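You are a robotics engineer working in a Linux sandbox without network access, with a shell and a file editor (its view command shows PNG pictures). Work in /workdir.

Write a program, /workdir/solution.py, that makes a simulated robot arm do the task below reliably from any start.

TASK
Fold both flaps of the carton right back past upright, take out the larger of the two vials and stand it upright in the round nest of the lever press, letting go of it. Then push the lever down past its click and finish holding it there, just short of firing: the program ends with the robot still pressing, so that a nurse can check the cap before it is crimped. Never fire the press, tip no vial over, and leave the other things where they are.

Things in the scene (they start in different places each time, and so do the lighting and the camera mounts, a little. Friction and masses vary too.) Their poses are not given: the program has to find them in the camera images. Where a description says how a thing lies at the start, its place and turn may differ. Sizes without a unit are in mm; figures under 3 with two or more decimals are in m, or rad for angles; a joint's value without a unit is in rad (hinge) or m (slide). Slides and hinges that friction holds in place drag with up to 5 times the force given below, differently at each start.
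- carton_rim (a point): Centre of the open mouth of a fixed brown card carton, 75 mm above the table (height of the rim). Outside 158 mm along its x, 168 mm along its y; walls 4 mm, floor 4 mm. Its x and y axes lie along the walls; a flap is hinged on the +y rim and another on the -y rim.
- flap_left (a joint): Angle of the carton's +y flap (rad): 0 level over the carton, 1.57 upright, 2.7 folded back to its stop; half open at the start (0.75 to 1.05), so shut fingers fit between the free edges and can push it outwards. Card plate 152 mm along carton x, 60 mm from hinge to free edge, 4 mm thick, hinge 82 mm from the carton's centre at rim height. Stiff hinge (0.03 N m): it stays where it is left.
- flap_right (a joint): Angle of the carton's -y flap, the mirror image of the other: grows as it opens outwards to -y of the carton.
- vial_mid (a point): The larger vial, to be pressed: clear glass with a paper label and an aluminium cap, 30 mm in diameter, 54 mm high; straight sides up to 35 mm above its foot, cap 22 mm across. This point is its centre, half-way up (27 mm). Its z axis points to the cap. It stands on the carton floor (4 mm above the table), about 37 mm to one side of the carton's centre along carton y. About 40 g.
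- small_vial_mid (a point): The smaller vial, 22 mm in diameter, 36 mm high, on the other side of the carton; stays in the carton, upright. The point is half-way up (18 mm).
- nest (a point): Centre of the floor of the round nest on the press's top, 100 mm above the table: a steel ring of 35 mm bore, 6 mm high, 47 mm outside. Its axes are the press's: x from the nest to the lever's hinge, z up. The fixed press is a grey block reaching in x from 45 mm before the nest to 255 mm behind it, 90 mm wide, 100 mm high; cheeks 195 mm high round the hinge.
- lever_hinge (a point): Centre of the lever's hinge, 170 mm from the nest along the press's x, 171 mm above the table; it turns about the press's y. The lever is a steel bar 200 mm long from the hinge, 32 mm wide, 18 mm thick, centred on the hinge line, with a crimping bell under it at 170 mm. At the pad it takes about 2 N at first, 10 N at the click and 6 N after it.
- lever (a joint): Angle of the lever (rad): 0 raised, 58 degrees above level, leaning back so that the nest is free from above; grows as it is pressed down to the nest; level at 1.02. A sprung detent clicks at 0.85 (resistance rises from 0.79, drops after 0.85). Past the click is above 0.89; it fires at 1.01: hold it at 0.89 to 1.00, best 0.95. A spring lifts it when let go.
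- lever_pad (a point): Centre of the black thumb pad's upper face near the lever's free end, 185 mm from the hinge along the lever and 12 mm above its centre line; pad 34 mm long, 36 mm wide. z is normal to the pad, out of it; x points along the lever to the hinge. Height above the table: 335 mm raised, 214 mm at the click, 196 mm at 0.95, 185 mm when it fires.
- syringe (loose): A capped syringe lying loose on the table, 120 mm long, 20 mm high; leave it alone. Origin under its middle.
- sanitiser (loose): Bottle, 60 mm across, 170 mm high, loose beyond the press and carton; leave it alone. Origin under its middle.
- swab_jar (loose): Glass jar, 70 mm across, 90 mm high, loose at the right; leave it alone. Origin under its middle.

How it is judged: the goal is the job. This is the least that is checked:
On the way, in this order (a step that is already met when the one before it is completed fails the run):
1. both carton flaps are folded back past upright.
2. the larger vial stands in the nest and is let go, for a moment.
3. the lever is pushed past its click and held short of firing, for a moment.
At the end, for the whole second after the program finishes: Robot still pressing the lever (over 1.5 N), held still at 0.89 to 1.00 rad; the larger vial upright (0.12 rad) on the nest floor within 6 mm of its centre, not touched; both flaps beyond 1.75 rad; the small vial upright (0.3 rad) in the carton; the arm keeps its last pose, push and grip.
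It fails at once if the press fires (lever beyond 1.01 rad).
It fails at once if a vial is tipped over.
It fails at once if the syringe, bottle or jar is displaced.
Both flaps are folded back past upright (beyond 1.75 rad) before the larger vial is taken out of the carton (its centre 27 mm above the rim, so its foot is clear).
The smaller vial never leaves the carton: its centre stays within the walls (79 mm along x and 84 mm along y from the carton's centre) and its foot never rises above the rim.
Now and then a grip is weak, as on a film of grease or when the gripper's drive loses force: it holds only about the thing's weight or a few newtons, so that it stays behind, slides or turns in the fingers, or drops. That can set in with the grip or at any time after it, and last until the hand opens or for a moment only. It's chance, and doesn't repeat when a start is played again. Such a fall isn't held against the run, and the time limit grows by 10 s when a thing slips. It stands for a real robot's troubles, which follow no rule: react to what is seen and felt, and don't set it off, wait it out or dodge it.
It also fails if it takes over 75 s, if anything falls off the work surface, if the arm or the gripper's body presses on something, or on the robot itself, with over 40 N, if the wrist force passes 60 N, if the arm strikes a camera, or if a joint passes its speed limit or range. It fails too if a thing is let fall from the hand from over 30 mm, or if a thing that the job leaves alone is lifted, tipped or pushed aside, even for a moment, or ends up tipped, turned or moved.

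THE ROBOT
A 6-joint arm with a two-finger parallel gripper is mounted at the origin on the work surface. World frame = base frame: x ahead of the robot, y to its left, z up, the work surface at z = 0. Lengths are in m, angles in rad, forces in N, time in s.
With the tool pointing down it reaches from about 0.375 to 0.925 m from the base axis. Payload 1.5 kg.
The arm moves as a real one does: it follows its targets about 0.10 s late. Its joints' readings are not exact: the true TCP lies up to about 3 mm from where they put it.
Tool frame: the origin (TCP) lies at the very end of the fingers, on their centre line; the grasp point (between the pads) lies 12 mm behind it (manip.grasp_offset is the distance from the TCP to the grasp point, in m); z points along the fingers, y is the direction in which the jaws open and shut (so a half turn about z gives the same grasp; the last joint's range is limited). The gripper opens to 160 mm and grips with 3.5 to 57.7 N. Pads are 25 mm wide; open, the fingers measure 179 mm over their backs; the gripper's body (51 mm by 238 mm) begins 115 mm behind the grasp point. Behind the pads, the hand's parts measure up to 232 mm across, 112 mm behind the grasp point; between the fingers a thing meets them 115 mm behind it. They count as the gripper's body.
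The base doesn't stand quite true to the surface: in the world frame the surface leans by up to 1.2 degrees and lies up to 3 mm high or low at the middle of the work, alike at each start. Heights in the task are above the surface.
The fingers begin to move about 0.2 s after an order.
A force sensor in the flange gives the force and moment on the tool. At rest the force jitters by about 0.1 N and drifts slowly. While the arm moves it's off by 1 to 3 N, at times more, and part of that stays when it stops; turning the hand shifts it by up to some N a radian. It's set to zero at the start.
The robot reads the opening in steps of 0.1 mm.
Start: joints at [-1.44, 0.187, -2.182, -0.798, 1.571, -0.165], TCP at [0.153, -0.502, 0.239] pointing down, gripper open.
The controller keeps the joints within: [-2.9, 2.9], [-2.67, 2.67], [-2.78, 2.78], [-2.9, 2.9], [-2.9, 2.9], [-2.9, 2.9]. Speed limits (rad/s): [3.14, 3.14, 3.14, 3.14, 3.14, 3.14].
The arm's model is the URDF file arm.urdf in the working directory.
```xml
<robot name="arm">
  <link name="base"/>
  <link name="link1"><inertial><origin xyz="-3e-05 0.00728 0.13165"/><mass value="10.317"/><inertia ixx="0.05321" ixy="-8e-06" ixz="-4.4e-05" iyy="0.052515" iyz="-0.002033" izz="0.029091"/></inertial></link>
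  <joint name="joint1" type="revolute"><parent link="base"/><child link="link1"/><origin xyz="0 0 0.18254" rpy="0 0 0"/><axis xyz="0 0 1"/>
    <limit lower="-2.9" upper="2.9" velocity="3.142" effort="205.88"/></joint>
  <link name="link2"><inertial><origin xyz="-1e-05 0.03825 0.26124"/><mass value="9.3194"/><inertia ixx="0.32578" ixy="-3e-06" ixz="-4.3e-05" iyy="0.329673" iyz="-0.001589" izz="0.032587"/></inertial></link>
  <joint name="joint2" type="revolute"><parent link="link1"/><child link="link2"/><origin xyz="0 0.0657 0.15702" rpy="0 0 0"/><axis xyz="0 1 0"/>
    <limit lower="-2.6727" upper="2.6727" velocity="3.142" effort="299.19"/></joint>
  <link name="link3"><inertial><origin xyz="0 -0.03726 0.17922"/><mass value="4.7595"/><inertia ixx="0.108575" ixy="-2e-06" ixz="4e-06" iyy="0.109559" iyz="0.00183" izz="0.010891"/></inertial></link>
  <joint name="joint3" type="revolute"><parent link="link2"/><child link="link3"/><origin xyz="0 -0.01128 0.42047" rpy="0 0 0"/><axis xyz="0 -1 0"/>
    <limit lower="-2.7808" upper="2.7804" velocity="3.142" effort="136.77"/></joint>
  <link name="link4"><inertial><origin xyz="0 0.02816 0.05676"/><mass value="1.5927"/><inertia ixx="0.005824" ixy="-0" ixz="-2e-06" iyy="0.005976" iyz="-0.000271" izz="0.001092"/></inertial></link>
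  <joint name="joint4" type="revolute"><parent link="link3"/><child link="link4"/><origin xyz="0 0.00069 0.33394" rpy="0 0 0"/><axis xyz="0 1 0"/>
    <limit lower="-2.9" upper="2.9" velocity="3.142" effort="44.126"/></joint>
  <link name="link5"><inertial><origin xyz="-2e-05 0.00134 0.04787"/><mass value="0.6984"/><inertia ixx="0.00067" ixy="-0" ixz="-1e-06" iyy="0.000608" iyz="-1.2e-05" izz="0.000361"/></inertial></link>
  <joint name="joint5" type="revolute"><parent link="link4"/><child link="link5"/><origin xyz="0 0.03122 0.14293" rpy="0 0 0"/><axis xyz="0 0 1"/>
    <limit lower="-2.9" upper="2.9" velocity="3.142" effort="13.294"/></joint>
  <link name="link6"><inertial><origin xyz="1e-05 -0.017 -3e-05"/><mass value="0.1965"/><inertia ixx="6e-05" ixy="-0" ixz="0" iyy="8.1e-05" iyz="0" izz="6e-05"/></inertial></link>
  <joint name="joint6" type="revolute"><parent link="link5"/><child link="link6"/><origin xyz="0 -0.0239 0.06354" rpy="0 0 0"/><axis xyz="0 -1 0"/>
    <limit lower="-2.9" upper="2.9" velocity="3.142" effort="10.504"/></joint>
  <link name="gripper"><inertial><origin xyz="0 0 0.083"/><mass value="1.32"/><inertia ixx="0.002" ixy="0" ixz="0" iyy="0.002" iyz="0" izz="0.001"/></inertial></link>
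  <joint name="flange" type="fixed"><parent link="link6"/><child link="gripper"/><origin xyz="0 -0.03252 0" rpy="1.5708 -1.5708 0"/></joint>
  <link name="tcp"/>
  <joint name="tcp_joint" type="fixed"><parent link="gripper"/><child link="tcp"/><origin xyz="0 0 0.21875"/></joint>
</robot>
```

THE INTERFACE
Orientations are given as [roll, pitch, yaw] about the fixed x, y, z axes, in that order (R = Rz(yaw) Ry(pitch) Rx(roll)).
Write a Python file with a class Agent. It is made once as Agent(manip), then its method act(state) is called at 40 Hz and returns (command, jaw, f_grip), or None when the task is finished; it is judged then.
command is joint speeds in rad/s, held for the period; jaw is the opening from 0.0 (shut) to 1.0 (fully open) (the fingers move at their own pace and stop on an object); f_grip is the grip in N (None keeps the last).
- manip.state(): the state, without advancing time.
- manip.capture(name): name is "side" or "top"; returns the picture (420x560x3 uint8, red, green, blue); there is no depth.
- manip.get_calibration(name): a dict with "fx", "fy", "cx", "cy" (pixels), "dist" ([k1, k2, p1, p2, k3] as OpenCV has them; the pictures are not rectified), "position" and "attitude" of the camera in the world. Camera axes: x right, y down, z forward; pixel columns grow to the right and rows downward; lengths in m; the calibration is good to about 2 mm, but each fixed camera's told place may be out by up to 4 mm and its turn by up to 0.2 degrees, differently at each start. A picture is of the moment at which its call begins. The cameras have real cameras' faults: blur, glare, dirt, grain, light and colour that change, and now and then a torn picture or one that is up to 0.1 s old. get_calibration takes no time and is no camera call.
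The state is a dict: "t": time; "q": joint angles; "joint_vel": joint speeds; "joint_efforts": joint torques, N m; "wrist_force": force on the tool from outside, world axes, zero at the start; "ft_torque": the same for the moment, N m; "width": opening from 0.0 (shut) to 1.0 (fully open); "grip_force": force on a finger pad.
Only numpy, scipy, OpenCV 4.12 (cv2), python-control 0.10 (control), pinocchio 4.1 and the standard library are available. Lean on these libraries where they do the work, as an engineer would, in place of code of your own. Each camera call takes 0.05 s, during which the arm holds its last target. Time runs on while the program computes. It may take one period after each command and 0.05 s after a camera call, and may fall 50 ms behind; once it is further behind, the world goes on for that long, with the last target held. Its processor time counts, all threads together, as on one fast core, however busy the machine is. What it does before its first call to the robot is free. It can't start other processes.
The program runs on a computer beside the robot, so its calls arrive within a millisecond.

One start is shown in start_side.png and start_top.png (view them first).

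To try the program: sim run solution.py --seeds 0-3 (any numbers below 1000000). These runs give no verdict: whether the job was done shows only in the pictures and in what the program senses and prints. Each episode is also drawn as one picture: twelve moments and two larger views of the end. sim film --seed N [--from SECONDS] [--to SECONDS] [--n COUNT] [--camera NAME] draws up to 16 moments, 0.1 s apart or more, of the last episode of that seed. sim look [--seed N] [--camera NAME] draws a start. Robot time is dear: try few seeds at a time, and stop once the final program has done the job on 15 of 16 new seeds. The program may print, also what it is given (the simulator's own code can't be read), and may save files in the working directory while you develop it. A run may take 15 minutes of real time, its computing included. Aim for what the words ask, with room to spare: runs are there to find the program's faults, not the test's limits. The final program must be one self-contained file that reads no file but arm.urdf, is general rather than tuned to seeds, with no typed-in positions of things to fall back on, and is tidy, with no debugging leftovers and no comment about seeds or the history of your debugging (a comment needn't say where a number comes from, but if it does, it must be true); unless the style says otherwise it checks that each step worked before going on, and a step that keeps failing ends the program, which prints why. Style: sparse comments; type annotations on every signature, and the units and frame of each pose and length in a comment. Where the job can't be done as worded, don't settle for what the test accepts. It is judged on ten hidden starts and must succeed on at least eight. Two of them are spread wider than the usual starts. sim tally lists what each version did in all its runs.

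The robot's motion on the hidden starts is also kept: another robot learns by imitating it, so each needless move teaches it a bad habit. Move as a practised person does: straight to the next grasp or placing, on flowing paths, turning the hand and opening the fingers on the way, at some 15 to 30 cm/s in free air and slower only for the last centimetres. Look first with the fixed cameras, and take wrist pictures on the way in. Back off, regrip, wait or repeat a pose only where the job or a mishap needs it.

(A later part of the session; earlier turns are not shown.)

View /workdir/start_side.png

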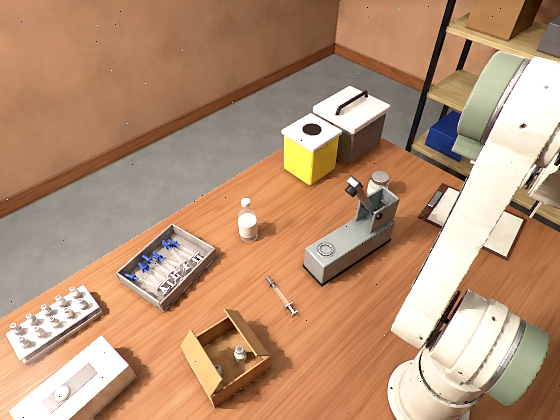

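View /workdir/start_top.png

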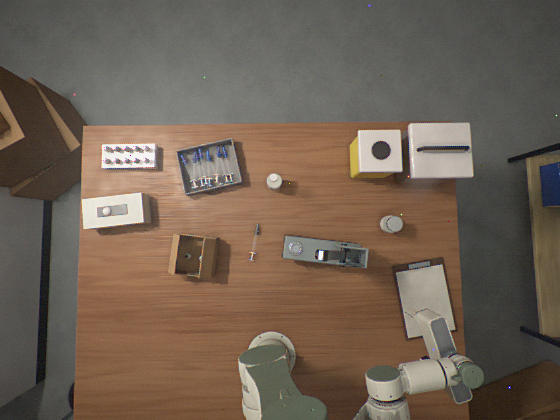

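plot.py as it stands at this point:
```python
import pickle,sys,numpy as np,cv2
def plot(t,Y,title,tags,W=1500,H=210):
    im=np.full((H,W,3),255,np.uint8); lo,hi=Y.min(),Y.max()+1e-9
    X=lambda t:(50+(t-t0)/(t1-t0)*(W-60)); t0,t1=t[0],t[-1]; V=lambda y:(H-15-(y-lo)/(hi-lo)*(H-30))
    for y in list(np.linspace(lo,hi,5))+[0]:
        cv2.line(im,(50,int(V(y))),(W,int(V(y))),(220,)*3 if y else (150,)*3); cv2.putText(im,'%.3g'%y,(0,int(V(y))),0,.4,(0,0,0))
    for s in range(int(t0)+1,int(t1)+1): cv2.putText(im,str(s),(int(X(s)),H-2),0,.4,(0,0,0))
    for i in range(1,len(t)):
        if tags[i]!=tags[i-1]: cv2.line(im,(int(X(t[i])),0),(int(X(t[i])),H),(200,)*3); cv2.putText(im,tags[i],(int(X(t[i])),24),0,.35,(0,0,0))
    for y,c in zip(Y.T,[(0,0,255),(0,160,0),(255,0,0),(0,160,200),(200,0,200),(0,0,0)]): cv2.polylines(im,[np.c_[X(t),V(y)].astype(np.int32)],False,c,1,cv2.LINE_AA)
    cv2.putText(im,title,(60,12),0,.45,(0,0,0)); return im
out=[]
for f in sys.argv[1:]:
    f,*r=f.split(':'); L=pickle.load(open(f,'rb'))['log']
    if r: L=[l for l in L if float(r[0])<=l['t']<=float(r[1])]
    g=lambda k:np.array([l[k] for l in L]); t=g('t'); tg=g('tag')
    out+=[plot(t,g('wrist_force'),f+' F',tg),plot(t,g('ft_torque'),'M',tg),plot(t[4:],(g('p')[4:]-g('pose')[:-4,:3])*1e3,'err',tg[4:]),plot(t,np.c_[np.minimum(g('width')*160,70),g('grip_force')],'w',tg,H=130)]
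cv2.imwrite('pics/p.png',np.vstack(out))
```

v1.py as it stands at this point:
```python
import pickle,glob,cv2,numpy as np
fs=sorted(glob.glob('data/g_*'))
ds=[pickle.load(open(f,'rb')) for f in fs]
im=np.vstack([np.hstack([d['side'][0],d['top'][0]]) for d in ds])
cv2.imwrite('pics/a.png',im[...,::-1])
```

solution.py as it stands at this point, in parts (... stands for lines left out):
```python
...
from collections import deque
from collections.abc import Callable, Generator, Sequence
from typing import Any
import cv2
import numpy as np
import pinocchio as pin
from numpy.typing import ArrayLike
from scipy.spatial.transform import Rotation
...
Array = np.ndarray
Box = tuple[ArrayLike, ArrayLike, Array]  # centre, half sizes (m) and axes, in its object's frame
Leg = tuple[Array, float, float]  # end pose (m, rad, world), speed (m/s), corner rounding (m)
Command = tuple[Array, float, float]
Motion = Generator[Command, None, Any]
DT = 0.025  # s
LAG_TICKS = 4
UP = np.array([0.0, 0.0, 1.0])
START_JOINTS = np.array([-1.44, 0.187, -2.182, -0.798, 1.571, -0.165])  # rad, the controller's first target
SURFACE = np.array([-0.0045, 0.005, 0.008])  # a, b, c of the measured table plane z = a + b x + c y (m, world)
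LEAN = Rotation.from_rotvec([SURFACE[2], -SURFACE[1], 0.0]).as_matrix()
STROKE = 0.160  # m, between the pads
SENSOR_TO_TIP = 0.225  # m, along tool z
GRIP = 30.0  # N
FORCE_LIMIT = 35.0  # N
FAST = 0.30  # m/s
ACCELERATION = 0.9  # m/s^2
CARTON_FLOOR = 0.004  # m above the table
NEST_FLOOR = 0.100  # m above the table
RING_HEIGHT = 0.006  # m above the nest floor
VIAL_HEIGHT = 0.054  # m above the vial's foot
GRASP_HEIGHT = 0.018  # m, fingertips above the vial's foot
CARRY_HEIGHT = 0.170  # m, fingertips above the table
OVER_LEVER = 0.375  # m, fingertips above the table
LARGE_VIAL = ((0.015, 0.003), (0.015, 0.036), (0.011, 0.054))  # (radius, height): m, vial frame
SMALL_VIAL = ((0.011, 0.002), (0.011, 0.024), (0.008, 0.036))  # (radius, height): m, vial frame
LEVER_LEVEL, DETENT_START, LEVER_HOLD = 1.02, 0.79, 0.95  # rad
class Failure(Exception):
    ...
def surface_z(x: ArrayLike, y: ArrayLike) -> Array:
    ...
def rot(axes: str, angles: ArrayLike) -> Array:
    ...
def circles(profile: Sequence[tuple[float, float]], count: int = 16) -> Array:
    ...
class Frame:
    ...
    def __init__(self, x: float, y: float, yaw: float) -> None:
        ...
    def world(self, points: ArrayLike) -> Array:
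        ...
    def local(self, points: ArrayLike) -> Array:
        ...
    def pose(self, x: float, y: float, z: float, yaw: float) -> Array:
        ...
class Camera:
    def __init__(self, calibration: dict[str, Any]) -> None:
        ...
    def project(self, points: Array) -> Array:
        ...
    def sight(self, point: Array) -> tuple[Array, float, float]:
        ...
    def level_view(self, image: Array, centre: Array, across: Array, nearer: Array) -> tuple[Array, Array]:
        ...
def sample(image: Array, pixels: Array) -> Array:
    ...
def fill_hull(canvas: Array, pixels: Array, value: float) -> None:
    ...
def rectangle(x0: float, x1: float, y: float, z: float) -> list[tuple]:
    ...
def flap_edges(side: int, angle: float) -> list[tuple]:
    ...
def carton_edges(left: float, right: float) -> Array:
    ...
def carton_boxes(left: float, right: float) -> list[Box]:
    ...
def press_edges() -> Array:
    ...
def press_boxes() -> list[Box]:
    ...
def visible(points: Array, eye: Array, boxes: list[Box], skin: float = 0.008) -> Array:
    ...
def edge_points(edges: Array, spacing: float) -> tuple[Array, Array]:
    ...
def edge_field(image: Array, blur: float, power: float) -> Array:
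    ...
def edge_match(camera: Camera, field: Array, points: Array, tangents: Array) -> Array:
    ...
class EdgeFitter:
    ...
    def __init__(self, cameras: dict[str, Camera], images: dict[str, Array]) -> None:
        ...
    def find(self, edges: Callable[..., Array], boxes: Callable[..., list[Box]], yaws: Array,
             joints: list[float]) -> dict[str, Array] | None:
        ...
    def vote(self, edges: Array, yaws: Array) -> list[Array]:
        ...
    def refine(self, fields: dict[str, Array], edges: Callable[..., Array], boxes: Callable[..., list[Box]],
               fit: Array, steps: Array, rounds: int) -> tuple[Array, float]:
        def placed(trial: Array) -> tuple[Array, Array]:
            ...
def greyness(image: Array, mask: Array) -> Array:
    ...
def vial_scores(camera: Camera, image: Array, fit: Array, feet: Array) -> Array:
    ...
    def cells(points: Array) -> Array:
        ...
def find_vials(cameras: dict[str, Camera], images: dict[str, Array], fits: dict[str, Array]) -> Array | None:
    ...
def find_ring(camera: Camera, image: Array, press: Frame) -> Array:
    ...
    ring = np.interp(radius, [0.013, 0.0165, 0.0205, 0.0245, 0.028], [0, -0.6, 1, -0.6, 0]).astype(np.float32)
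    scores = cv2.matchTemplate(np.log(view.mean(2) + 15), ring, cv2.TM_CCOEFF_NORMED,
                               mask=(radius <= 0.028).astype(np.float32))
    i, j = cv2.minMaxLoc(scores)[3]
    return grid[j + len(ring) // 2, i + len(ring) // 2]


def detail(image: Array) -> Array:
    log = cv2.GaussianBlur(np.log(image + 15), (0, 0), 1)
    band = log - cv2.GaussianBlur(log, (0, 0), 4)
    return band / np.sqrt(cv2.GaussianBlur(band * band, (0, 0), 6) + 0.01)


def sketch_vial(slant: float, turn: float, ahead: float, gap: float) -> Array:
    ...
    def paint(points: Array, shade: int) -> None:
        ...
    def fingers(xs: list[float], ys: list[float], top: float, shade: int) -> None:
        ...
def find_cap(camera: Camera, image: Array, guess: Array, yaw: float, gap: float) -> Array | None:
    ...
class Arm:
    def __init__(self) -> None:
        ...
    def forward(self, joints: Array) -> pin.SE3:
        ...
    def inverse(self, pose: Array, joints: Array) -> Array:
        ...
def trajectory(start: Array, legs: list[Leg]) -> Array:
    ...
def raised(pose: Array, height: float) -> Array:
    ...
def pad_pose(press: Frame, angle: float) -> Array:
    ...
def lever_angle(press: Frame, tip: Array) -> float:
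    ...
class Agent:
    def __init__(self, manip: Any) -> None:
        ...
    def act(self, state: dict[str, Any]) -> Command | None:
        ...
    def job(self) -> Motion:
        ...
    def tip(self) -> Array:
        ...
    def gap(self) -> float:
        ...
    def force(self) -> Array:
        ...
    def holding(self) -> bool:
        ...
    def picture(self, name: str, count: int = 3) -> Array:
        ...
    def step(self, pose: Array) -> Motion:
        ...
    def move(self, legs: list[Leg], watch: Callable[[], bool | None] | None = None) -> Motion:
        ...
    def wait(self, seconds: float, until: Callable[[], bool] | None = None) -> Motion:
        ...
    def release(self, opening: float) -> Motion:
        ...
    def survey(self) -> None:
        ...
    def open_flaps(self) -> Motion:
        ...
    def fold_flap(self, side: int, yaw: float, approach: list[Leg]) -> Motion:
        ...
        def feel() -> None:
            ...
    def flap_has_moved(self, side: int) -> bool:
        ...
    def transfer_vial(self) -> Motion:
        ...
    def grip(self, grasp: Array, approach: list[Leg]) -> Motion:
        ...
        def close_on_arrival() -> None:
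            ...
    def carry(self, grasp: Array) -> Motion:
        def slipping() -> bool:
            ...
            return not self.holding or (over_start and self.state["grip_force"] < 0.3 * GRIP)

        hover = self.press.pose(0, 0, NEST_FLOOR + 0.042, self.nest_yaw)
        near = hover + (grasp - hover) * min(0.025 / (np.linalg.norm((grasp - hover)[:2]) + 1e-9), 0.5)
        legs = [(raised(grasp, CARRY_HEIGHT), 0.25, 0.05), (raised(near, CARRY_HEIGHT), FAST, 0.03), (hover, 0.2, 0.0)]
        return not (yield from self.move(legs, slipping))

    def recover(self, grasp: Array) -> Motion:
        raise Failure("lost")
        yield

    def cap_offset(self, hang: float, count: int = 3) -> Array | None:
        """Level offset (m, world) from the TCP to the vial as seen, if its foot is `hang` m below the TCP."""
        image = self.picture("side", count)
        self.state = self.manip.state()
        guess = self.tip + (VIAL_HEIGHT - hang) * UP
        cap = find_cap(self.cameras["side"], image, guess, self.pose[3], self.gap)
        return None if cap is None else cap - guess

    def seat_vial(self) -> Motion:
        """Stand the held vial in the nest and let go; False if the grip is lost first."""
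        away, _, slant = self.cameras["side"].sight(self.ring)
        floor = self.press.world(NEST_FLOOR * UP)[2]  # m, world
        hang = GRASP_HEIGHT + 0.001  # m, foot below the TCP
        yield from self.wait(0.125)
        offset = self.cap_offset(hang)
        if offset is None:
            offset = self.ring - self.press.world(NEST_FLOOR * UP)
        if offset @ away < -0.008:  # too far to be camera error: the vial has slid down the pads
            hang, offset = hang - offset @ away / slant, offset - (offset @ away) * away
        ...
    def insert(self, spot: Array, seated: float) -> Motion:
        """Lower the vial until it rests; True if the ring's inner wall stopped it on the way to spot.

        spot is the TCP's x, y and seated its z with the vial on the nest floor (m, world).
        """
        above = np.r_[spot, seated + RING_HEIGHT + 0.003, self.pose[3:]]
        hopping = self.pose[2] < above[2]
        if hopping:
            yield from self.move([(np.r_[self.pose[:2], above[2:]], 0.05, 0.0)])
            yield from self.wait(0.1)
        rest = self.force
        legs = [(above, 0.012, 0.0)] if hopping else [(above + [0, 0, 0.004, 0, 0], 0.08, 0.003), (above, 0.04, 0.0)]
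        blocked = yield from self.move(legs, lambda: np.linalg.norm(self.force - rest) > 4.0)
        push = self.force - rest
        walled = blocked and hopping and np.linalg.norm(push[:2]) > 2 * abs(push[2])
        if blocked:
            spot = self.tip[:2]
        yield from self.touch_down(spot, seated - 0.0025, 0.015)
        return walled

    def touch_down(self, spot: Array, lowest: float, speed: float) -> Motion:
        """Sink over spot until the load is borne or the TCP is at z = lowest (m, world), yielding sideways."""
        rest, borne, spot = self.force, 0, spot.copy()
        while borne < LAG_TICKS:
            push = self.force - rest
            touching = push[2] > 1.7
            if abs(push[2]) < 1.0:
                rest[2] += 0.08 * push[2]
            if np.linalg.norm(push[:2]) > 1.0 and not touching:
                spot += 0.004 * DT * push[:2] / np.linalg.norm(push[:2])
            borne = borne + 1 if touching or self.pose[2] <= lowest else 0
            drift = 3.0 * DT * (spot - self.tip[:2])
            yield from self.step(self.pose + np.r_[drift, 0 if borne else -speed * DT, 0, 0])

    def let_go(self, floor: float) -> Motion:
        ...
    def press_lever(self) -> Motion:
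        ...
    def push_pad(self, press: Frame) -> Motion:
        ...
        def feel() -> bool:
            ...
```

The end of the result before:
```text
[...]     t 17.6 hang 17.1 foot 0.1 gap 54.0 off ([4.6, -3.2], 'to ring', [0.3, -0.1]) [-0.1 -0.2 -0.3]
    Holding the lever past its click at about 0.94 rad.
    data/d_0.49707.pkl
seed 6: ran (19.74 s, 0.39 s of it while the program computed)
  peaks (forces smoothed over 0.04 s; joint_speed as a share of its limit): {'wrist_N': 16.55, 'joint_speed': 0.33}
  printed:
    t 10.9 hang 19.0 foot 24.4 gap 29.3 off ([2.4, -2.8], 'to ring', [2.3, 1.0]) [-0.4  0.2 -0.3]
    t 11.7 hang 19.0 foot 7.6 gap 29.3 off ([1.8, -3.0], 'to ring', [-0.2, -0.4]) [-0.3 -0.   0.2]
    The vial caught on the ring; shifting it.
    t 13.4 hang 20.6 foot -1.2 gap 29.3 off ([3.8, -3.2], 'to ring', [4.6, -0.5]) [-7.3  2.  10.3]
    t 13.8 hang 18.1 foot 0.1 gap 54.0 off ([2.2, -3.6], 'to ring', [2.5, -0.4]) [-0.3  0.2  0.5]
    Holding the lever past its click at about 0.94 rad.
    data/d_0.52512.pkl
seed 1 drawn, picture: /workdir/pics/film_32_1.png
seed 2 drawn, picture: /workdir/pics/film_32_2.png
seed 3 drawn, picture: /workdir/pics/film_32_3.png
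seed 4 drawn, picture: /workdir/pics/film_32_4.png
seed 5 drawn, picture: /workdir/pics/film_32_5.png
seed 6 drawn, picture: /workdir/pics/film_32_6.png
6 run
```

```bash
cd /workdir; python3 plot.py data/d_0.48883.pkl:10.3:16.5 data/d_0.52512.pkl:10:14.5
cat > v4.py <<'E'
from solution import *
import pickle,sys
T=[]
for f in sys.argv[1:]:
    d=pickle.load(open(f,'rb')); cam=Camera(d['cal']['side'])
    if len(d['caps'])<2: continue
    for i,g,yaw,gap,o in (d['caps'][0],d['caps'][-2],d['caps'][-1]):
        im=d['pics'][i][2].astype(np.float32); c=find_cap(cam,im,g,yaw,gap); a=cam.sight(g)[0]
        v=cam.level_view(im,g if c is None else c,np.arange(-75,75)*.0006,np.arange(-60,170)*.0006)[0].clip(0,255).astype(np.uint8)
        if c is not None: cv2.drawMarker(v,(75,60),(255,0,0),0,7); cv2.putText(v,'%s %.1f'%(f[9:14],(c-g)@a*1e3),(2,12),0,.45,(0,255,0))
        T.append(v)
T+=[0*T[0]]*(-len(T)%9)
cv2.imwrite('pics/a.png',np.vstack([np.hstack(T[i:i+9]) for i in range(0,len(T),9)])[...,::-1])
E
python3 v4.py data/d_*
```

View /workdir/pics/p.png

View /workdir/pics/a.png

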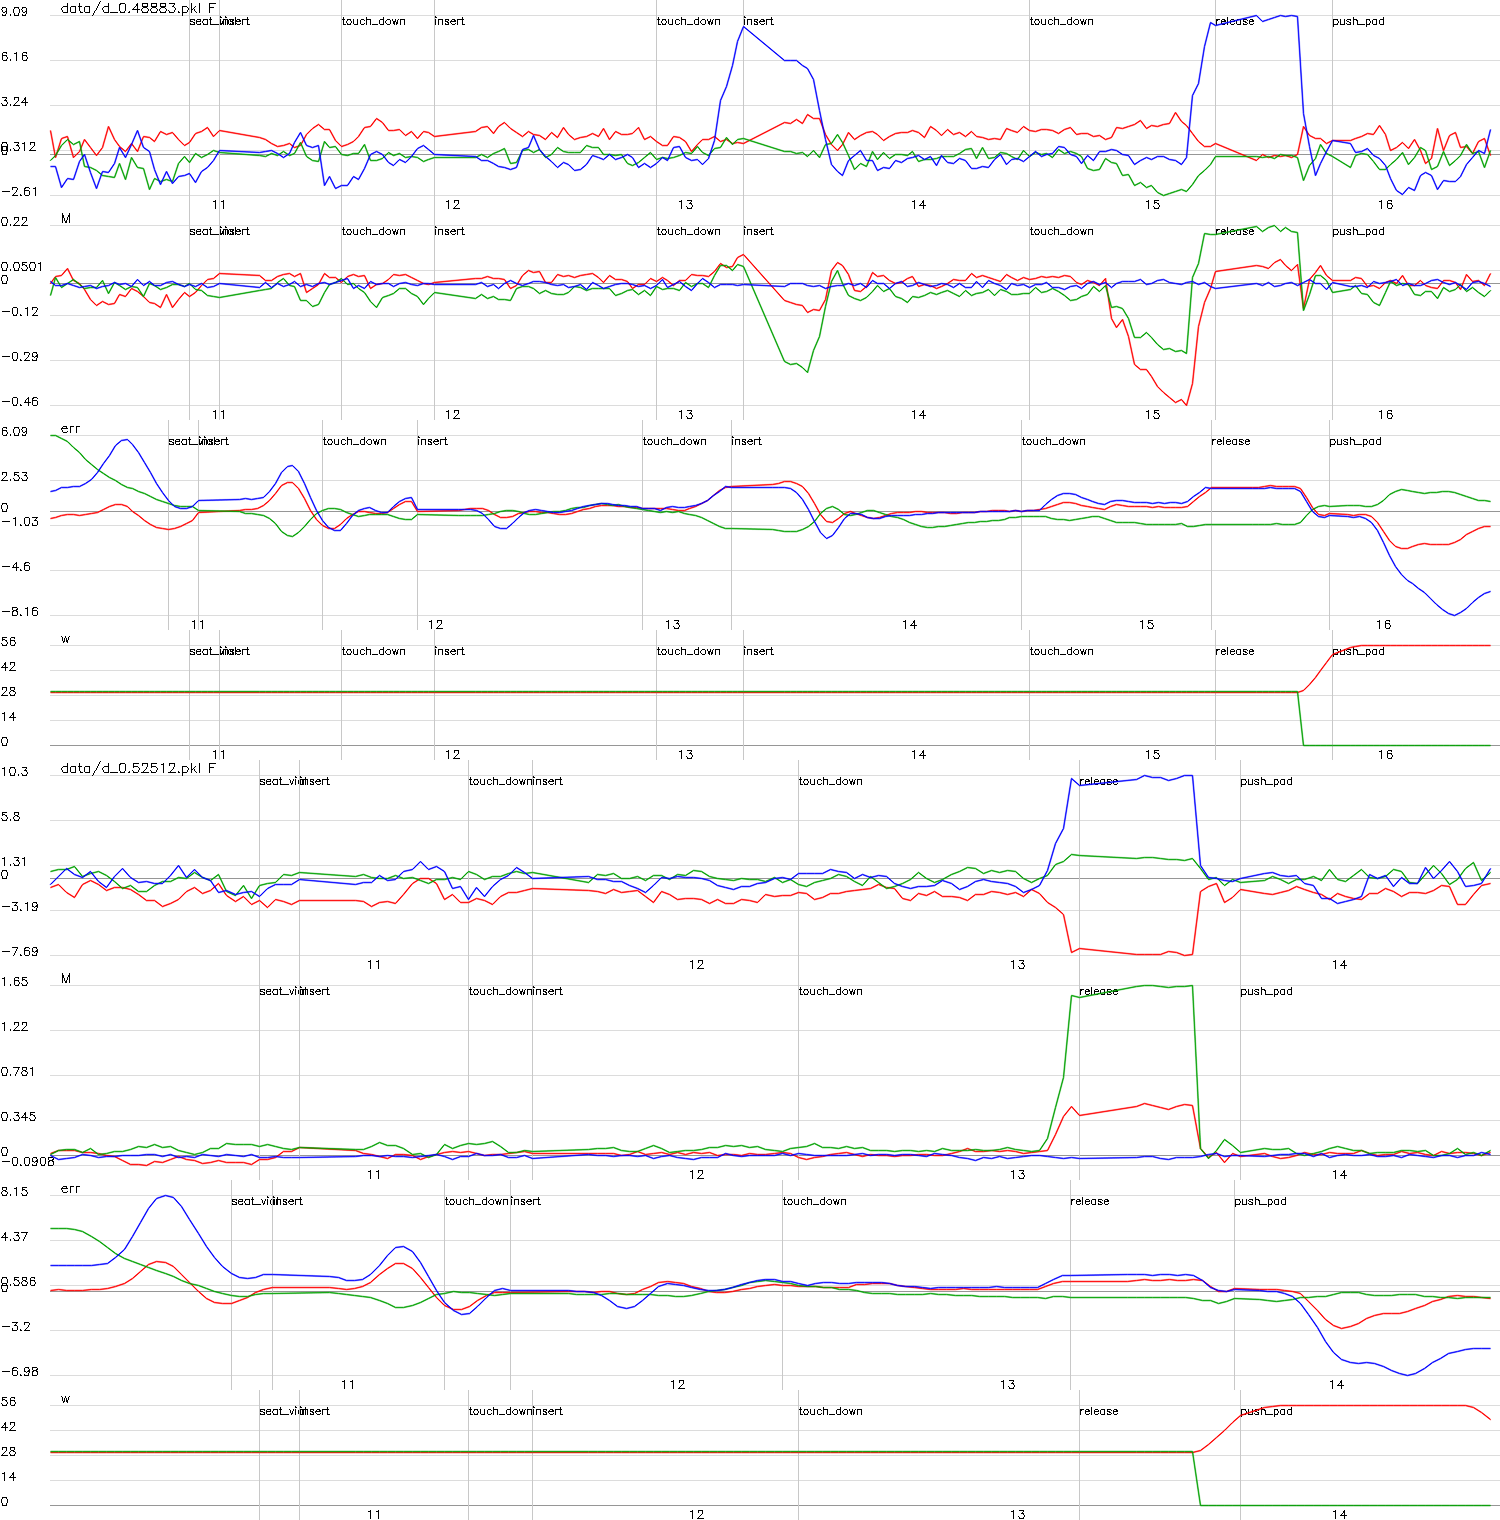

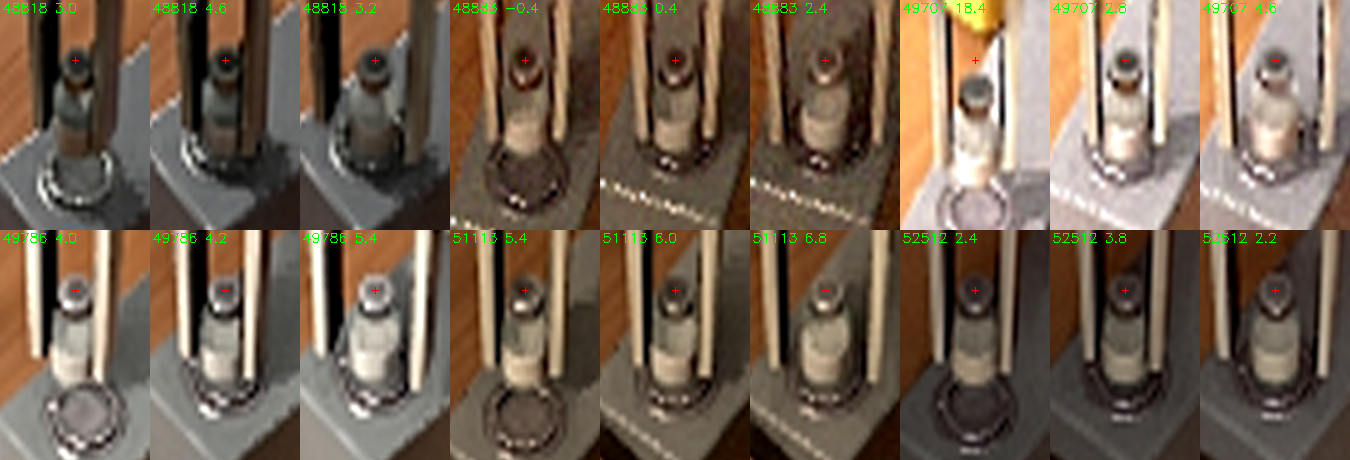

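```bash
cd /workdir; cat > t8.py <<'E'
from solution import *
import pickle,glob
def maps(camera,image,guess,yaw,gap):
    _, bearing, slant = camera.sight(guess)
    view, grid = camera.level_view(image, guess, np.arange(-44, 45) * 0.001, np.arange(-33, 84) * 0.001)
    seen = detail(view[..., 2]); scores=[]
    for ahead in (-8, -4, 0, 4, 8):
        sk=sketch_vial(slant, yaw - bearing, ahead, 1000 * gap)
        template = detail(sk)[25:100, 14:-14].copy(); template[:, np.r_[:12, -12:0]] *= 0.5
        scores.append(cv2.matchTemplate(seen, template, cv2.TM_CCOEFF_NORMED))
    x,y=np.meshgrid(np.arange(-26,27),np.arange(-15,60))
    sk=sketch_vial(slant,0,0,60)
    ef=edge_field(np.dstack([sk]*3),1.0,1.0)[25:100,14:-14]*((abs(x)<11)&(y<22))[...,None]
    ef-=ef[:37,16:37].mean((0,1))*((abs(x)<11)&(y<22))[...,None]
    E=cv2.matchTemplate(edge_field(view,1.0,1.0),ef,cv2.TM_CCORR)/np.sum(ef*ef)
    warm=np.log((view[...,0]+15)/(view[...,2]+15))
    m=((np.hypot(x,y)<9)|(np.hypot(x,y-28)<8)).astype(np.float32)
    C=-cv2.matchTemplate(warm,m/m.sum(),cv2.TM_CCORR); C-=C.max()
    return np.max(scores,0),E,C
W=[(1,0,0),(0,1,0),(1,1,0),(1,0,.5),(1,1,.5),(1,.5,.5),(1,1,1)]; R=[]
for f in sorted(glob.glob('data/d_*')):
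    d=pickle.load(open(f,'rb')); cam=Camera(d['cal']['side'])
    for i,g,yaw,gap,o in d['caps']:
        M=np.array(maps(cam,d['pics'][i][2].astype(np.float32),g,yaw,gap)); out=''
        for w in W:
            s=np.tensordot(w,M,1); j,k=np.unravel_index(s.argmax(),s.shape); s2=s.copy(); s2[max(j-5,0):j+6,max(k-5,0):k+6]=-1
            out+='| %3d %3d %.2f %.2f'%(18-j,k-18,s.max(),s.max()-s2.max())
        print(f[9:14],out)
E
python3 t8.py
```

```text
48818 |   3   0 0.46 0.12|   2   1 0.50 0.14|   3   0 0.94 0.35|   3   0 0.43 0.18|   3   0 0.91 0.35|   3   0 0.67 0.28|   2   0 0.90 0.44
48818 |   3   0 0.44 0.09|   2   1 0.57 0.17|   3   0 0.99 0.30|   2  -1 0.42 0.15|   2   0 0.97 0.38|   2   0 0.69 0.28|   2   0 0.96 0.38
48818 |   5   0 0.54 0.16|   3   1 0.52 0.16|   4   1 1.05 0.37|   4   0 0.51 0.23|   4   1 1.02 0.42|   4   1 0.76 0.34|   4   1 0.99 0.43
48818 |   3   2 0.36 0.11|   1   1 0.66 0.33|   2   1 0.98 0.56|   3   2 0.31 0.16|   2   1 0.94 0.58|   2   1 0.61 0.46|   2   1 0.89 0.60
48883 |   0  -2 0.64 0.10|  -1  -3 0.69 0.30|  -1  -3 1.33 0.53|   0  -2 0.56 0.08|  -1  -3 1.25 0.56|  -1  -3 0.91 0.40|  -1  -3 1.18 0.58
48883 |   0  -3 0.69 0.18|   0  -3 0.64 0.23|   0  -3 1.34 0.54|   0  -3 0.64 0.16|   0  -3 1.28 0.54|   0  -3 0.96 0.43|   0  -3 1.22 0.55
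48883 |  -1  -3 0.70 0.22|  -2  -3 0.64 0.32|  -1  -3 1.33 0.69|  -1  -3 0.65 0.23|  -1  -3 1.28 0.70|  -1  -3 0.97 0.51|  -1  -3 1.23 0.71
48883 |   0  -2 0.66 0.18|   0  -2 0.68 0.35|   0  -2 1.34 0.62|   0  -2 0.60 0.15|   0  -2 1.28 0.62|   0  -2 0.94 0.44|   0  -2 1.22 0.62
48883 |   2  -3 0.55 0.37|   2  -3 0.51 0.21|   2  -3 1.06 0.63|   2  -3 0.52 0.37|   2  -3 1.04 0.64|   2  -3 0.78 0.53|   2  -3 1.01 0.64
49707 |  18  -3 0.55 0.02|   0  -2 0.58 0.22|   2  -2 1.03 0.37|   4  -3 0.48 0.16|   2  -2 0.99 0.39|   3  -2 0.72 0.31|   2  -2 0.95 0.41
49707 |  15  -3 0.52 0.05|   0  -2 0.54 0.18|   1  -3 0.97 0.37|  18  -3 0.49 0.05|   1  -3 0.95 0.37|   2  -3 0.69 0.22|   1  -3 0.92 0.38
49707 |   4  -3 0.59 0.04|   2  -3 0.74 0.29|   2  -3 1.30 0.59|   4  -3 0.56 0.06|   3  -3 1.26 0.52|   3  -3 0.91 0.39|   3  -3 1.23 0.53
49707 |   3  -3 0.65 0.07|   1  -2 0.67 0.28|   2  -2 1.27 0.58|   3  -3 0.63 0.12|   2  -2 1.26 0.60|   2  -3 0.93 0.37|   2  -2 1.24 0.63
49707 |   5  -3 0.32 0.13|   3  -3 0.53 0.27|   4  -3 0.83 0.57|   5  -3 0.28 0.14|   4  -3 0.79 0.57|   4  -3 0.53 0.36|   4  -3 0.75 0.57
49786 |   4  -9 0.73 0.21|   4  -9 0.65 0.25|   4  -9 1.37 0.56|   4  -9 0.72 0.32|   4  -9 1.36 0.63|   4  -9 1.04 0.48|   4  -9 1.35 0.64
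49786 |   4  -9 0.74 0.18|   3  -9 0.66 0.22|   4  -9 1.40 0.52|   4  -9 0.73 0.29|   4  -9 1.38 0.54|   4  -9 1.06 0.42|   4  -9 1.37 0.53
49786 |   5 -10 0.62 0.34|   5 -10 0.70 0.33|   5 -10 1.32 0.85|   5 -10 0.61 0.34|   5 -10 1.31 0.85|   5 -10 0.96 0.67|   5 -10 1.31 0.84
51113 |   5  -1 0.69 0.16|   6  -2 0.55 0.25|   6  -1 1.22 0.51|   5  -1 0.66 0.26|   5  -1 1.19 0.52|   5  -1 0.93 0.42|   5  -1 1.17 0.56
51113 |   6  -1 0.65 0.16|   5  -2 0.53 0.22|   6  -1 1.17 0.50|   6  -1 0.61 0.22|   6  -1 1.13 0.50|   6  -1 0.87 0.37|   5  -1 1.09 0.46
51113 |   7  -2 0.58 0.37|   7  -1 0.57 0.24|   7  -2 1.15 0.73|   7  -2 0.57 0.43|   7  -2 1.14 0.75|   7  -2 0.86 0.62|   7  -2 1.14 0.77
52512 |   2  -3 0.75 0.20|   3  -3 0.64 0.25|   2  -3 1.39 0.50|   2  -3 0.73 0.30|   2  -3 1.37 0.58|   2  -3 1.05 0.48|   2  -3 1.35 0.66
52512 |   2  -3 0.76 0.21|   2  -3 0.75 0.34|   2  -3 1.51 0.66|   2  -3 0.75 0.33|   2  -3 1.50 0.67|   2  -3 1.13 0.50|   2  -3 1.50 0.68
52512 |   4  -3 0.75 0.19|   4  -3 0.67 0.31|   4  -3 1.42 0.64|   4  -3 0.75 0.33|   4  -3 1.42 0.67|   4  -3 1.08 0.51|   4  -3 1.41 0.68
52512 |   2  -4 0.66 0.47|   2  -3 0.67 0.30|   2  -3 1.32 0.88|   2  -4 0.66 0.51|   2  -3 1.32 0.90|   2  -3 0.99 0.75|   2  -3 1.32 0.91
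```

```bash
cd /workdir; cat > ed.py <<'E'
s=open('solution.py').read()
def rep(a,b):
    global s
    assert s.count(a)==1,(s.count(a),a); s=s.replace(a,b)
def between(a,b,new):
    global s
    i=s.index(a); j=s.index(b,i); s=s[:i]+new+s[j:]
def save(): open('solution.py','w').write(s)
E
python3 - <<'E'
exec(open('ed.py').read())
between("    seen = detail(view[..., 2])","\n\n# Motion",'''    window = np.s_[25:100, 14:-14]
    x, y = np.meshgrid(np.arange(-26, 27), np.arange(-15, 60))  # mm from the cap, in the window
    seen, shading = detail(view[..., 2]), []
    for ahead in (-8, -4, 0, 4, 8):  # mm, along tool x
        template = detail(sketch_vial(slant, yaw - bearing, ahead, 1000 * gap))[window] * np.where(abs(x) < 15, 1, 0.5)
        shading.append(cv2.matchTemplate(seen, template.astype(np.float32), cv2.TM_CCOEFF_NORMED))
    head = (abs(x) < 11) & (y < 22)
    rims = edge_field(np.dstack(3 * [sketch_vial(slant, 0, 0, 60)]), 1.0, 1.0)[window]
    rims = (rims - rims[head].mean(0)) * head[..., None]
    outline = cv2.matchTemplate(edge_field(view, 1.0, 1.0), rims, cv2.TM_CCORR) / np.sum(rims * rims)
    core = ((np.hypot(x, y) < 9) | (np.hypot(x, y - 28) < 8)).astype(np.float32)
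    tint = cv2.matchTemplate(warmth(view), core / core.sum(), cv2.TM_CCORR)
    scores = np.max(shading, 0) + outline - 0.5 * (tint - tint.min())
    _, score, _, peak = cv2.minMaxLoc(cv2.resize(scores, None, fx=5, fy=5, interpolation=cv2.INTER_CUBIC))
    return sample(grid, (np.array([peak]) - 2) / 5 - (x[0, 0], y[0, 0]))[0] if score > 0.6 else None
''')
rep("def detail(image",'''def warmth(image: Array) -> Array:
    return np.log((image[..., 0] + 15) / (image[..., 2] + 15))


def detail(image''')
rep("yield from self.touch_down(spot, seated - 0.0025, 0.015)","yield from self.touch_down(spot, seated - 0.0015, rest)")
between("    def touch_down(","            if np.linalg.norm(push[:2]) > 1.0",'''    def touch_down(self, spot: Array, lowest: float, rest: Array) -> Motion:
        """Sink over spot until the load is borne or the TCP is at z = lowest (m, world), yielding sideways."""
        borne, spot, speed = 0, spot.copy(), 0.018
        while borne < LAG_TICKS:
            push = self.force - rest
            touching = push[2] > 2.5
''')
between("    def recover(","    def cap_offset(",'''    def recover(self, grasp: Array) -> Motion:
        """After a slip, the grasp (m, rad, world) that takes the vial again and the legs that lead to it."""
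        stayed = np.linalg.norm(self.tip - grasp[:3]) < 0.04
        yield from self.wait(0.25)
        if self.gap > 0.012:  # still in the fingers, by the cap or weakly: set it down where it stood
            rest = self.force
            legs = [(grasp + [0, 0, 0.04, 0, 0], 0.15, 0.0)] if self.pose[2] > grasp[2] + 0.045 else []
            if np.linalg.norm(self.pose[:2] - grasp[:2]) > 0.015:
                legs = [(raised(pose, CARRY_HEIGHT + 0.025), 0.2, 0.02) for pose in (self.pose, grasp)] + legs
            stayed = not legs or not (yield from self.move(legs, lambda: self.gap < 0.012))
            if stayed:
                yield from self.touch_down(grasp[:2], grasp[2], rest)
        yield from self.release(0.062)
        if stayed:
            return grasp, []
        raise Failure("lost")

''')
save()
E
cat solution.py devtail.py > dev.py; sim run dev.py --seeds 4-11 | grep -v drawn
```

```text
seed 4: ran (18.63 s, 0.43 s of it while the program computed)
  peaks (forces smoothed over 0.04 s; joint_speed as a share of its limit): {'wrist_N': 15.36, 'joint_speed': 0.33}
  printed:
    t 11.2 hang 19.0 foot 23.9 gap 29.3 off ([-0.4, -2.6], 'to ring', [2.1, -0.2]) [ 0.2  0.2 -0. ]
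    t 12.3 hang 19.0 foot 1.1 gap 29.3 off ([-0.8, -2.4], 'to ring', [1.3, -0.7]) [0.4 0.2 6.3]
    t 12.7 hang 18.2 foot -0.0 gap 54.0 off ([2.2, -3.4], 'to ring', [2.2, -0.6]) [0.2 0.1 0.7]
    Holding the lever past its click at about 0.94 rad.
    data/d_0.48883.pkl
seed 5: ran (22.13 s, 0.43 s of it while the program computed)
  peaks (forces smoothed over 0.04 s; joint_speed as a share of its limit): {'wrist_N': 16.84, 'joint_speed': 0.33}
  printed:
    t 12.2 hang 19.0 foot 23.8 gap 29.3 off ([2.4, -2.4], 'to ring', [3.1, -1.6]) [-0.1 -0.2 -0.8]
    t 13.4 hang 19.0 foot 0.2 gap 29.3 off ([2.0, -2.6], 'to ring', [1.2, -0.7]) [ 0.1 -0.1  5.5]
    t 13.8 hang 17.1 foot 0.1 gap 54.0 off None [ 0.  -0.3  0.1]
    t 13.9 hang 17.2 foot -0.1 gap 56.0 off None [-0.  -0.2  0.2]
    The vial is not standing in the nest; seating it again.
    t 14.6 hang 18.0 foot 6.2 gap 29.1 off ([-1.6, -3.0], 'to ring', [-4.5, -0.1]) [-0.3 -0.1 -0.8]
    t 15.8 hang 18.1 foot 6.7 gap 29.1 off ([1.8, -3.2], 'to ring', [2.7, -1.0]) [-10.    6.9  11.8]
    t 16.2 hang 24.6 foot 0.1 gap 54.0 off ([-4.4, -2.8], 'to ring', [-2.5, 0.3]) [-0.1 -0.2 -0.1]
    Holding the lever past its click at about 0.94 rad.
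    data/d_0.49707.pkl
seed 6: ran (18.57 s, 0.42 s of it while the program computed)
  peaks (forces smoothed over 0.04 s; joint_speed as a share of its limit): {'wrist_N': 15.8, 'joint_speed': 0.33}
  printed:
    t 11.0 hang 19.0 foot 24.4 gap 29.7 off ([2.4, -2.8], 'to ring', [2.3, 1.0]) [-0.3  0.2 -0.5]
    t 12.2 hang 19.0 foot -1.4 gap 29.7 off ([3.8, -2.8], 'to ring', [1.4, -0.0]) [-0.2  0.   1. ]
    t 12.6 hang 17.1 foot 0.1 gap 54.2 off ([2.8, -3.4], 'to ring', [-0.0, -0.4]) [-0.2  0.   0.9]
    Holding the lever past its click at about 0.94 rad.
    data/d_0.52512.pkl
seed 7: ran (18.28 s, 0.41 s of it while the program computed)
  peaks (forces smoothed over 0.04 s; joint_speed as a share of its limit): {'wrist_N': 15.12, 'joint_speed': 0.33}
  printed:
    t 10.7 hang 19.0 foot 24.0 gap 29.3 off ([1.4, -3.6], 'to ring', [3.4, 0.9]) [-0.1  0.1 -0.2]
    t 11.9 hang 19.0 foot 0.1 gap 29.3 off ([1.4, -3.4], 'to ring', [1.6, -0.9]) [-0.3  0.1  7. ]
    t 12.3 hang 17.4 foot -0.0 gap 54.0 off ([3.2, -4.4], 'to ring', [1.5, -0.7]) [0.1 0.1 0.1]
    Holding the lever past its click at about 0.94 rad.
    data/d_0.48543.pkl
seed 8: ran (19.6 s, 0.4 s of it while the program computed)
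  peaks (forces smoothed over 0.04 s; joint_speed as a share of its limit): {'wrist_N': 15.73, 'joint_speed': 0.41}
  printed:
    t 12.1 hang 19.0 foot 25.0 gap 29.3 off ([5.6, 2.0], 'to ring', [3.7, 1.0]) [-0.1  0.1 -0.3]
    t 13.3 hang 19.0 foot 1.5 gap 29.3 off ([5.4, 2.4], 'to ring', [1.4, -0.5]) [-3.6  1.9 12. ]
    t 13.7 hang 18.8 foot -0.1 gap 54.0 off ([8.4, 1.4], 'to ring', [2.6, -0.4]) [-0.1 -0.  -0.2]
    Holding the lever past its click at about 0.94 rad.
    data/d_0.51912.pkl
seed 9: ran (18.17 s, 0.4 s of it while the program computed)
  peaks (forces smoothed over 0.04 s; joint_speed as a share of its limit): {'wrist_N': 14.84, 'joint_speed': 0.32}
  printed:
    t 10.6 hang 19.0 foot 24.0 gap 29.3 off ([-2.6, -5.4], 'to ring', [3.3, -5.6]) [-0.   0.  -1.3]
    t 11.8 hang 19.0 foot 0.0 gap 29.3 off ([-2.2, -5.6], 'to ring', [1.9, -1.0]) [-1.6  0.4  6.8]
    t 12.2 hang 17.4 foot 0.0 gap 54.0 off ([-1.1, -5.6], 'to ring', [1.3, 0.0]) [-0.1 -0.1 -0.5]
    Holding the lever past its click at about 0.94 rad.
    data/d_0.49625.pkl
seed 10: ran (19.42 s, 0.42 s of it while the program computed)
  peaks (forces smoothed over 0.04 s; joint_speed as a share of its limit): {'wrist_N': 12.98, 'joint_speed': 0.34}
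  printed:
    t 11.9 hang 19.0 foot 24.7 gap 29.3 off ([-3.6, -3.4], 'to ring', [0.2, -0.8]) [ 0.   0.1 -0.5]
    t 13.1 hang 19.0 foot 1.5 gap 29.3 off ([-4.6, -3.4], 'to ring', [1.0, -0.8]) [ 0.3 -0.   6.6]
    t 13.5 hang 18.7 foot -0.0 gap 54.0 off ([-0.8, -4.4], 'to ring', [2.6, -0.7]) [0.1 0.1 0.2]
    Holding the lever past its click at about 0.95 rad.
    data/d_0.52382.pkl
seed 11: ran (19.56 s, 0.38 s of it while the program computed)
  peaks (forces smoothed over 0.04 s; joint_speed as a share of its limit): {'wrist_N': 14.73, 'joint_speed': 0.31}
  printed:
    t 12.0 hang 19.0 foot 24.0 gap 29.3 off ([4.6, -3.6], 'to ring', [2.7, 2.3]) [0.  0.1 0.1]
    t 13.2 hang 19.0 foot 0.8 gap 29.3 off ([5.4, -3.6], 'to ring', [2.3, -0.8]) [-4.3  2.4 12.9]
    t 13.6 hang 17.9 foot -0.1 gap 54.0 off ([7.4, -4.4], 'to ring', [2.5, -0.8]) [0.  0.  0.5]
    Holding the lever past its click at about 0.94 rad.
    data/d_0.49522.pkl
8 run
```

```bash
cd /workdir; python3 t8.py | grep 49707; python3 - <<'E'
from solution import *
import pickle,glob
for f in sorted(glob.glob('data/d_*')):
    d=pickle.load(open(f,'rb')); P=Frame(*d['press']); a=Camera(d['cal']['side']).sight(d['ring'])[0]; B=np.array([a,np.cross(a,UP)])*1e3
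    L=[l for l in d['log'] if l['tag']=='touch_down']; spot=d['ring']-d['caps'][0][4]
    print(f,[(B@(min(L,key=lambda l:abs(P.local(l['p'])[2]-z))['p']-spot)).round(1).tolist() for z in(.127,.125,.122)])
d=pickle.load(open('data/d_0.49707.pkl','rb')); cam=Camera(d['cal']['side'])
cv2.imwrite('pics/a.png',np.hstack([cam.level_view(d['pics'][i][2].astype(np.float32),g,np.arange(-110,110)*.0004,np.arange(-90,230)*.0004)[0].clip(0,255).astype(np.uint8) for i,g,*_ in d['caps']])[...,::-1])
E
cat > droptail.py <<'E'

_Dev=Agent
class Agent(_Dev):
    dropped=0
    def act(s,st):
        r=super().act(st)
        if r and s.log[-1]['tag']=='carry' and not s.dropped and (WHEN): s.dropped=st['t']; print('drop',st['t'],s.carton.local(s.tip))
        if r and s.dropped and st['t']<s.dropped+.2: return r[0],.0325/.16,r[2]
        return r
E
cat solution.py devtail.py droptail.py | sed 's/WHEN/s.carton.local(s.tip)[1]<-.08/' > drop.py; sim run drop.py --seeds 8,10
```

View /workdir/pics/a.png

```text
49707 |  18  -3 0.54 0.00|   0  -2 0.57 0.19|   2  -2 1.04 0.39|   3  -2 0.50 0.18|   2  -2 1.01 0.41|   3  -2 0.75 0.34|   2  -2 0.99 0.43
49707 |  18  -3 0.59 0.05|   1  -3 0.47 0.23|   2  -3 0.99 0.34|  18  -3 0.58 0.07|   2  -3 0.97 0.34|   2  -3 0.74 0.13|   2  -3 0.94 0.32
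49707 |   4  -3 0.23 0.03|   3  -3 0.35 0.12|   4  -3 0.58 0.30|   4  -3 0.20 0.02|   4  -3 0.55 0.29|   4  -3 0.38 0.15|   4  -3 0.52 0.28
49707 |   4  -3 0.27 0.08|   4  -3 0.34 0.16|   4  -3 0.61 0.34|   4  -3 0.23 0.07|   4  -3 0.58 0.33|   4  -3 0.41 0.20|   4  -3 0.54 0.32
49707 |  15  -3 0.58 0.01|  -3  -2 0.47 0.16|  -2  -3 0.97 0.33|  15  -3 0.56 0.01|  -2  -3 0.95 0.32|  -1  -3 0.75 0.15|  -2  -3 0.93 0.32
49707 |   3  -3 0.63 0.11|   0  -3 0.59 0.23|   2  -3 1.16 0.47|   3  -3 0.60 0.16|   2  -3 1.14 0.49|   2  -3 0.87 0.42|   2  -3 1.12 0.51
49707 |  -4  -3 0.37 0.10|  -5  -3 0.38 0.18|  -4  -3 0.74 0.40|  -4  -3 0.34 0.08|  -4  -3 0.71 0.38|  -4  -3 0.52 0.23|  -4  -3 0.68 0.36
data/d_0.48543.pkl [[0.6, -0.2], [1.0, -0.6], [0.2, -0.2]]
data/d_0.48818.pkl [[0.1, 0.1], [-1.9, 0.1], [-1.7, -0.0]]
data/d_0.48883.pkl [[-1.0, 0.9], [1.0, -0.5], [0.3, -0.2]]
data/d_0.49522.pkl [[0.7, -0.0], [1.0, -0.4], [0.2, -0.1]]
data/d_0.49625.pkl [[-1.2, 0.9], [1.0, -0.5], [0.5, -0.3]]
data/d_0.49707.pkl [[-1.4, 0.7], [3.4, -0.1], [0.8, -0.5]]
data/d_0.49786.pkl [[0.4, -0.2], [0.8, -0.4], [0.4, -0.1]]
data/d_0.51113.pkl [[0.4, -0.1], [0.8, -0.4], [0.3, -0.2]]
data/d_0.51912.pkl [[-1.1, 0.9], [1.0, -0.5], [0.3, -0.1]]
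data/d_0.52382.pkl [[-1.4, 0.5], [0.9, -0.3], [0.4, 0.0]]
data/d_0.52512.pkl [[0.5, -0.0], [0.5, -0.2], [0.7, -0.4]]
seed 8: ran (12.79 s, 0.39 s of it while the program computed)
  peaks (forces smoothed over 0.04 s; joint_speed as a share of its limit): {'wrist_N': 4.88, 'joint_speed': 0.26}
  printed:
    drop 10.1417 [-0.0206864  -0.08273507  0.17326898]
    The grip on the vial failed; taking it again.
    Stopped: lost.
    data/d_0.51912.pkl
seed 10: ran (12.72 s, 0.39 s of it while the program computed)
  peaks (forces smoothed over 0.04 s; joint_speed as a share of its limit): {'wrist_N': 4.67, 'joint_speed': 0.26}
  printed:
    drop 10.0667 [-0.00276076 -0.08219653  0.17332363]
    The grip on the vial failed; taking it again.
    Stopped: lost.
    data/d_0.52382.pkl
seed 8 drawn, picture: /workdir/pics/film_42_8.png
seed 10 drawn, picture: /workdir/pics/film_42_10.png
2 run
```

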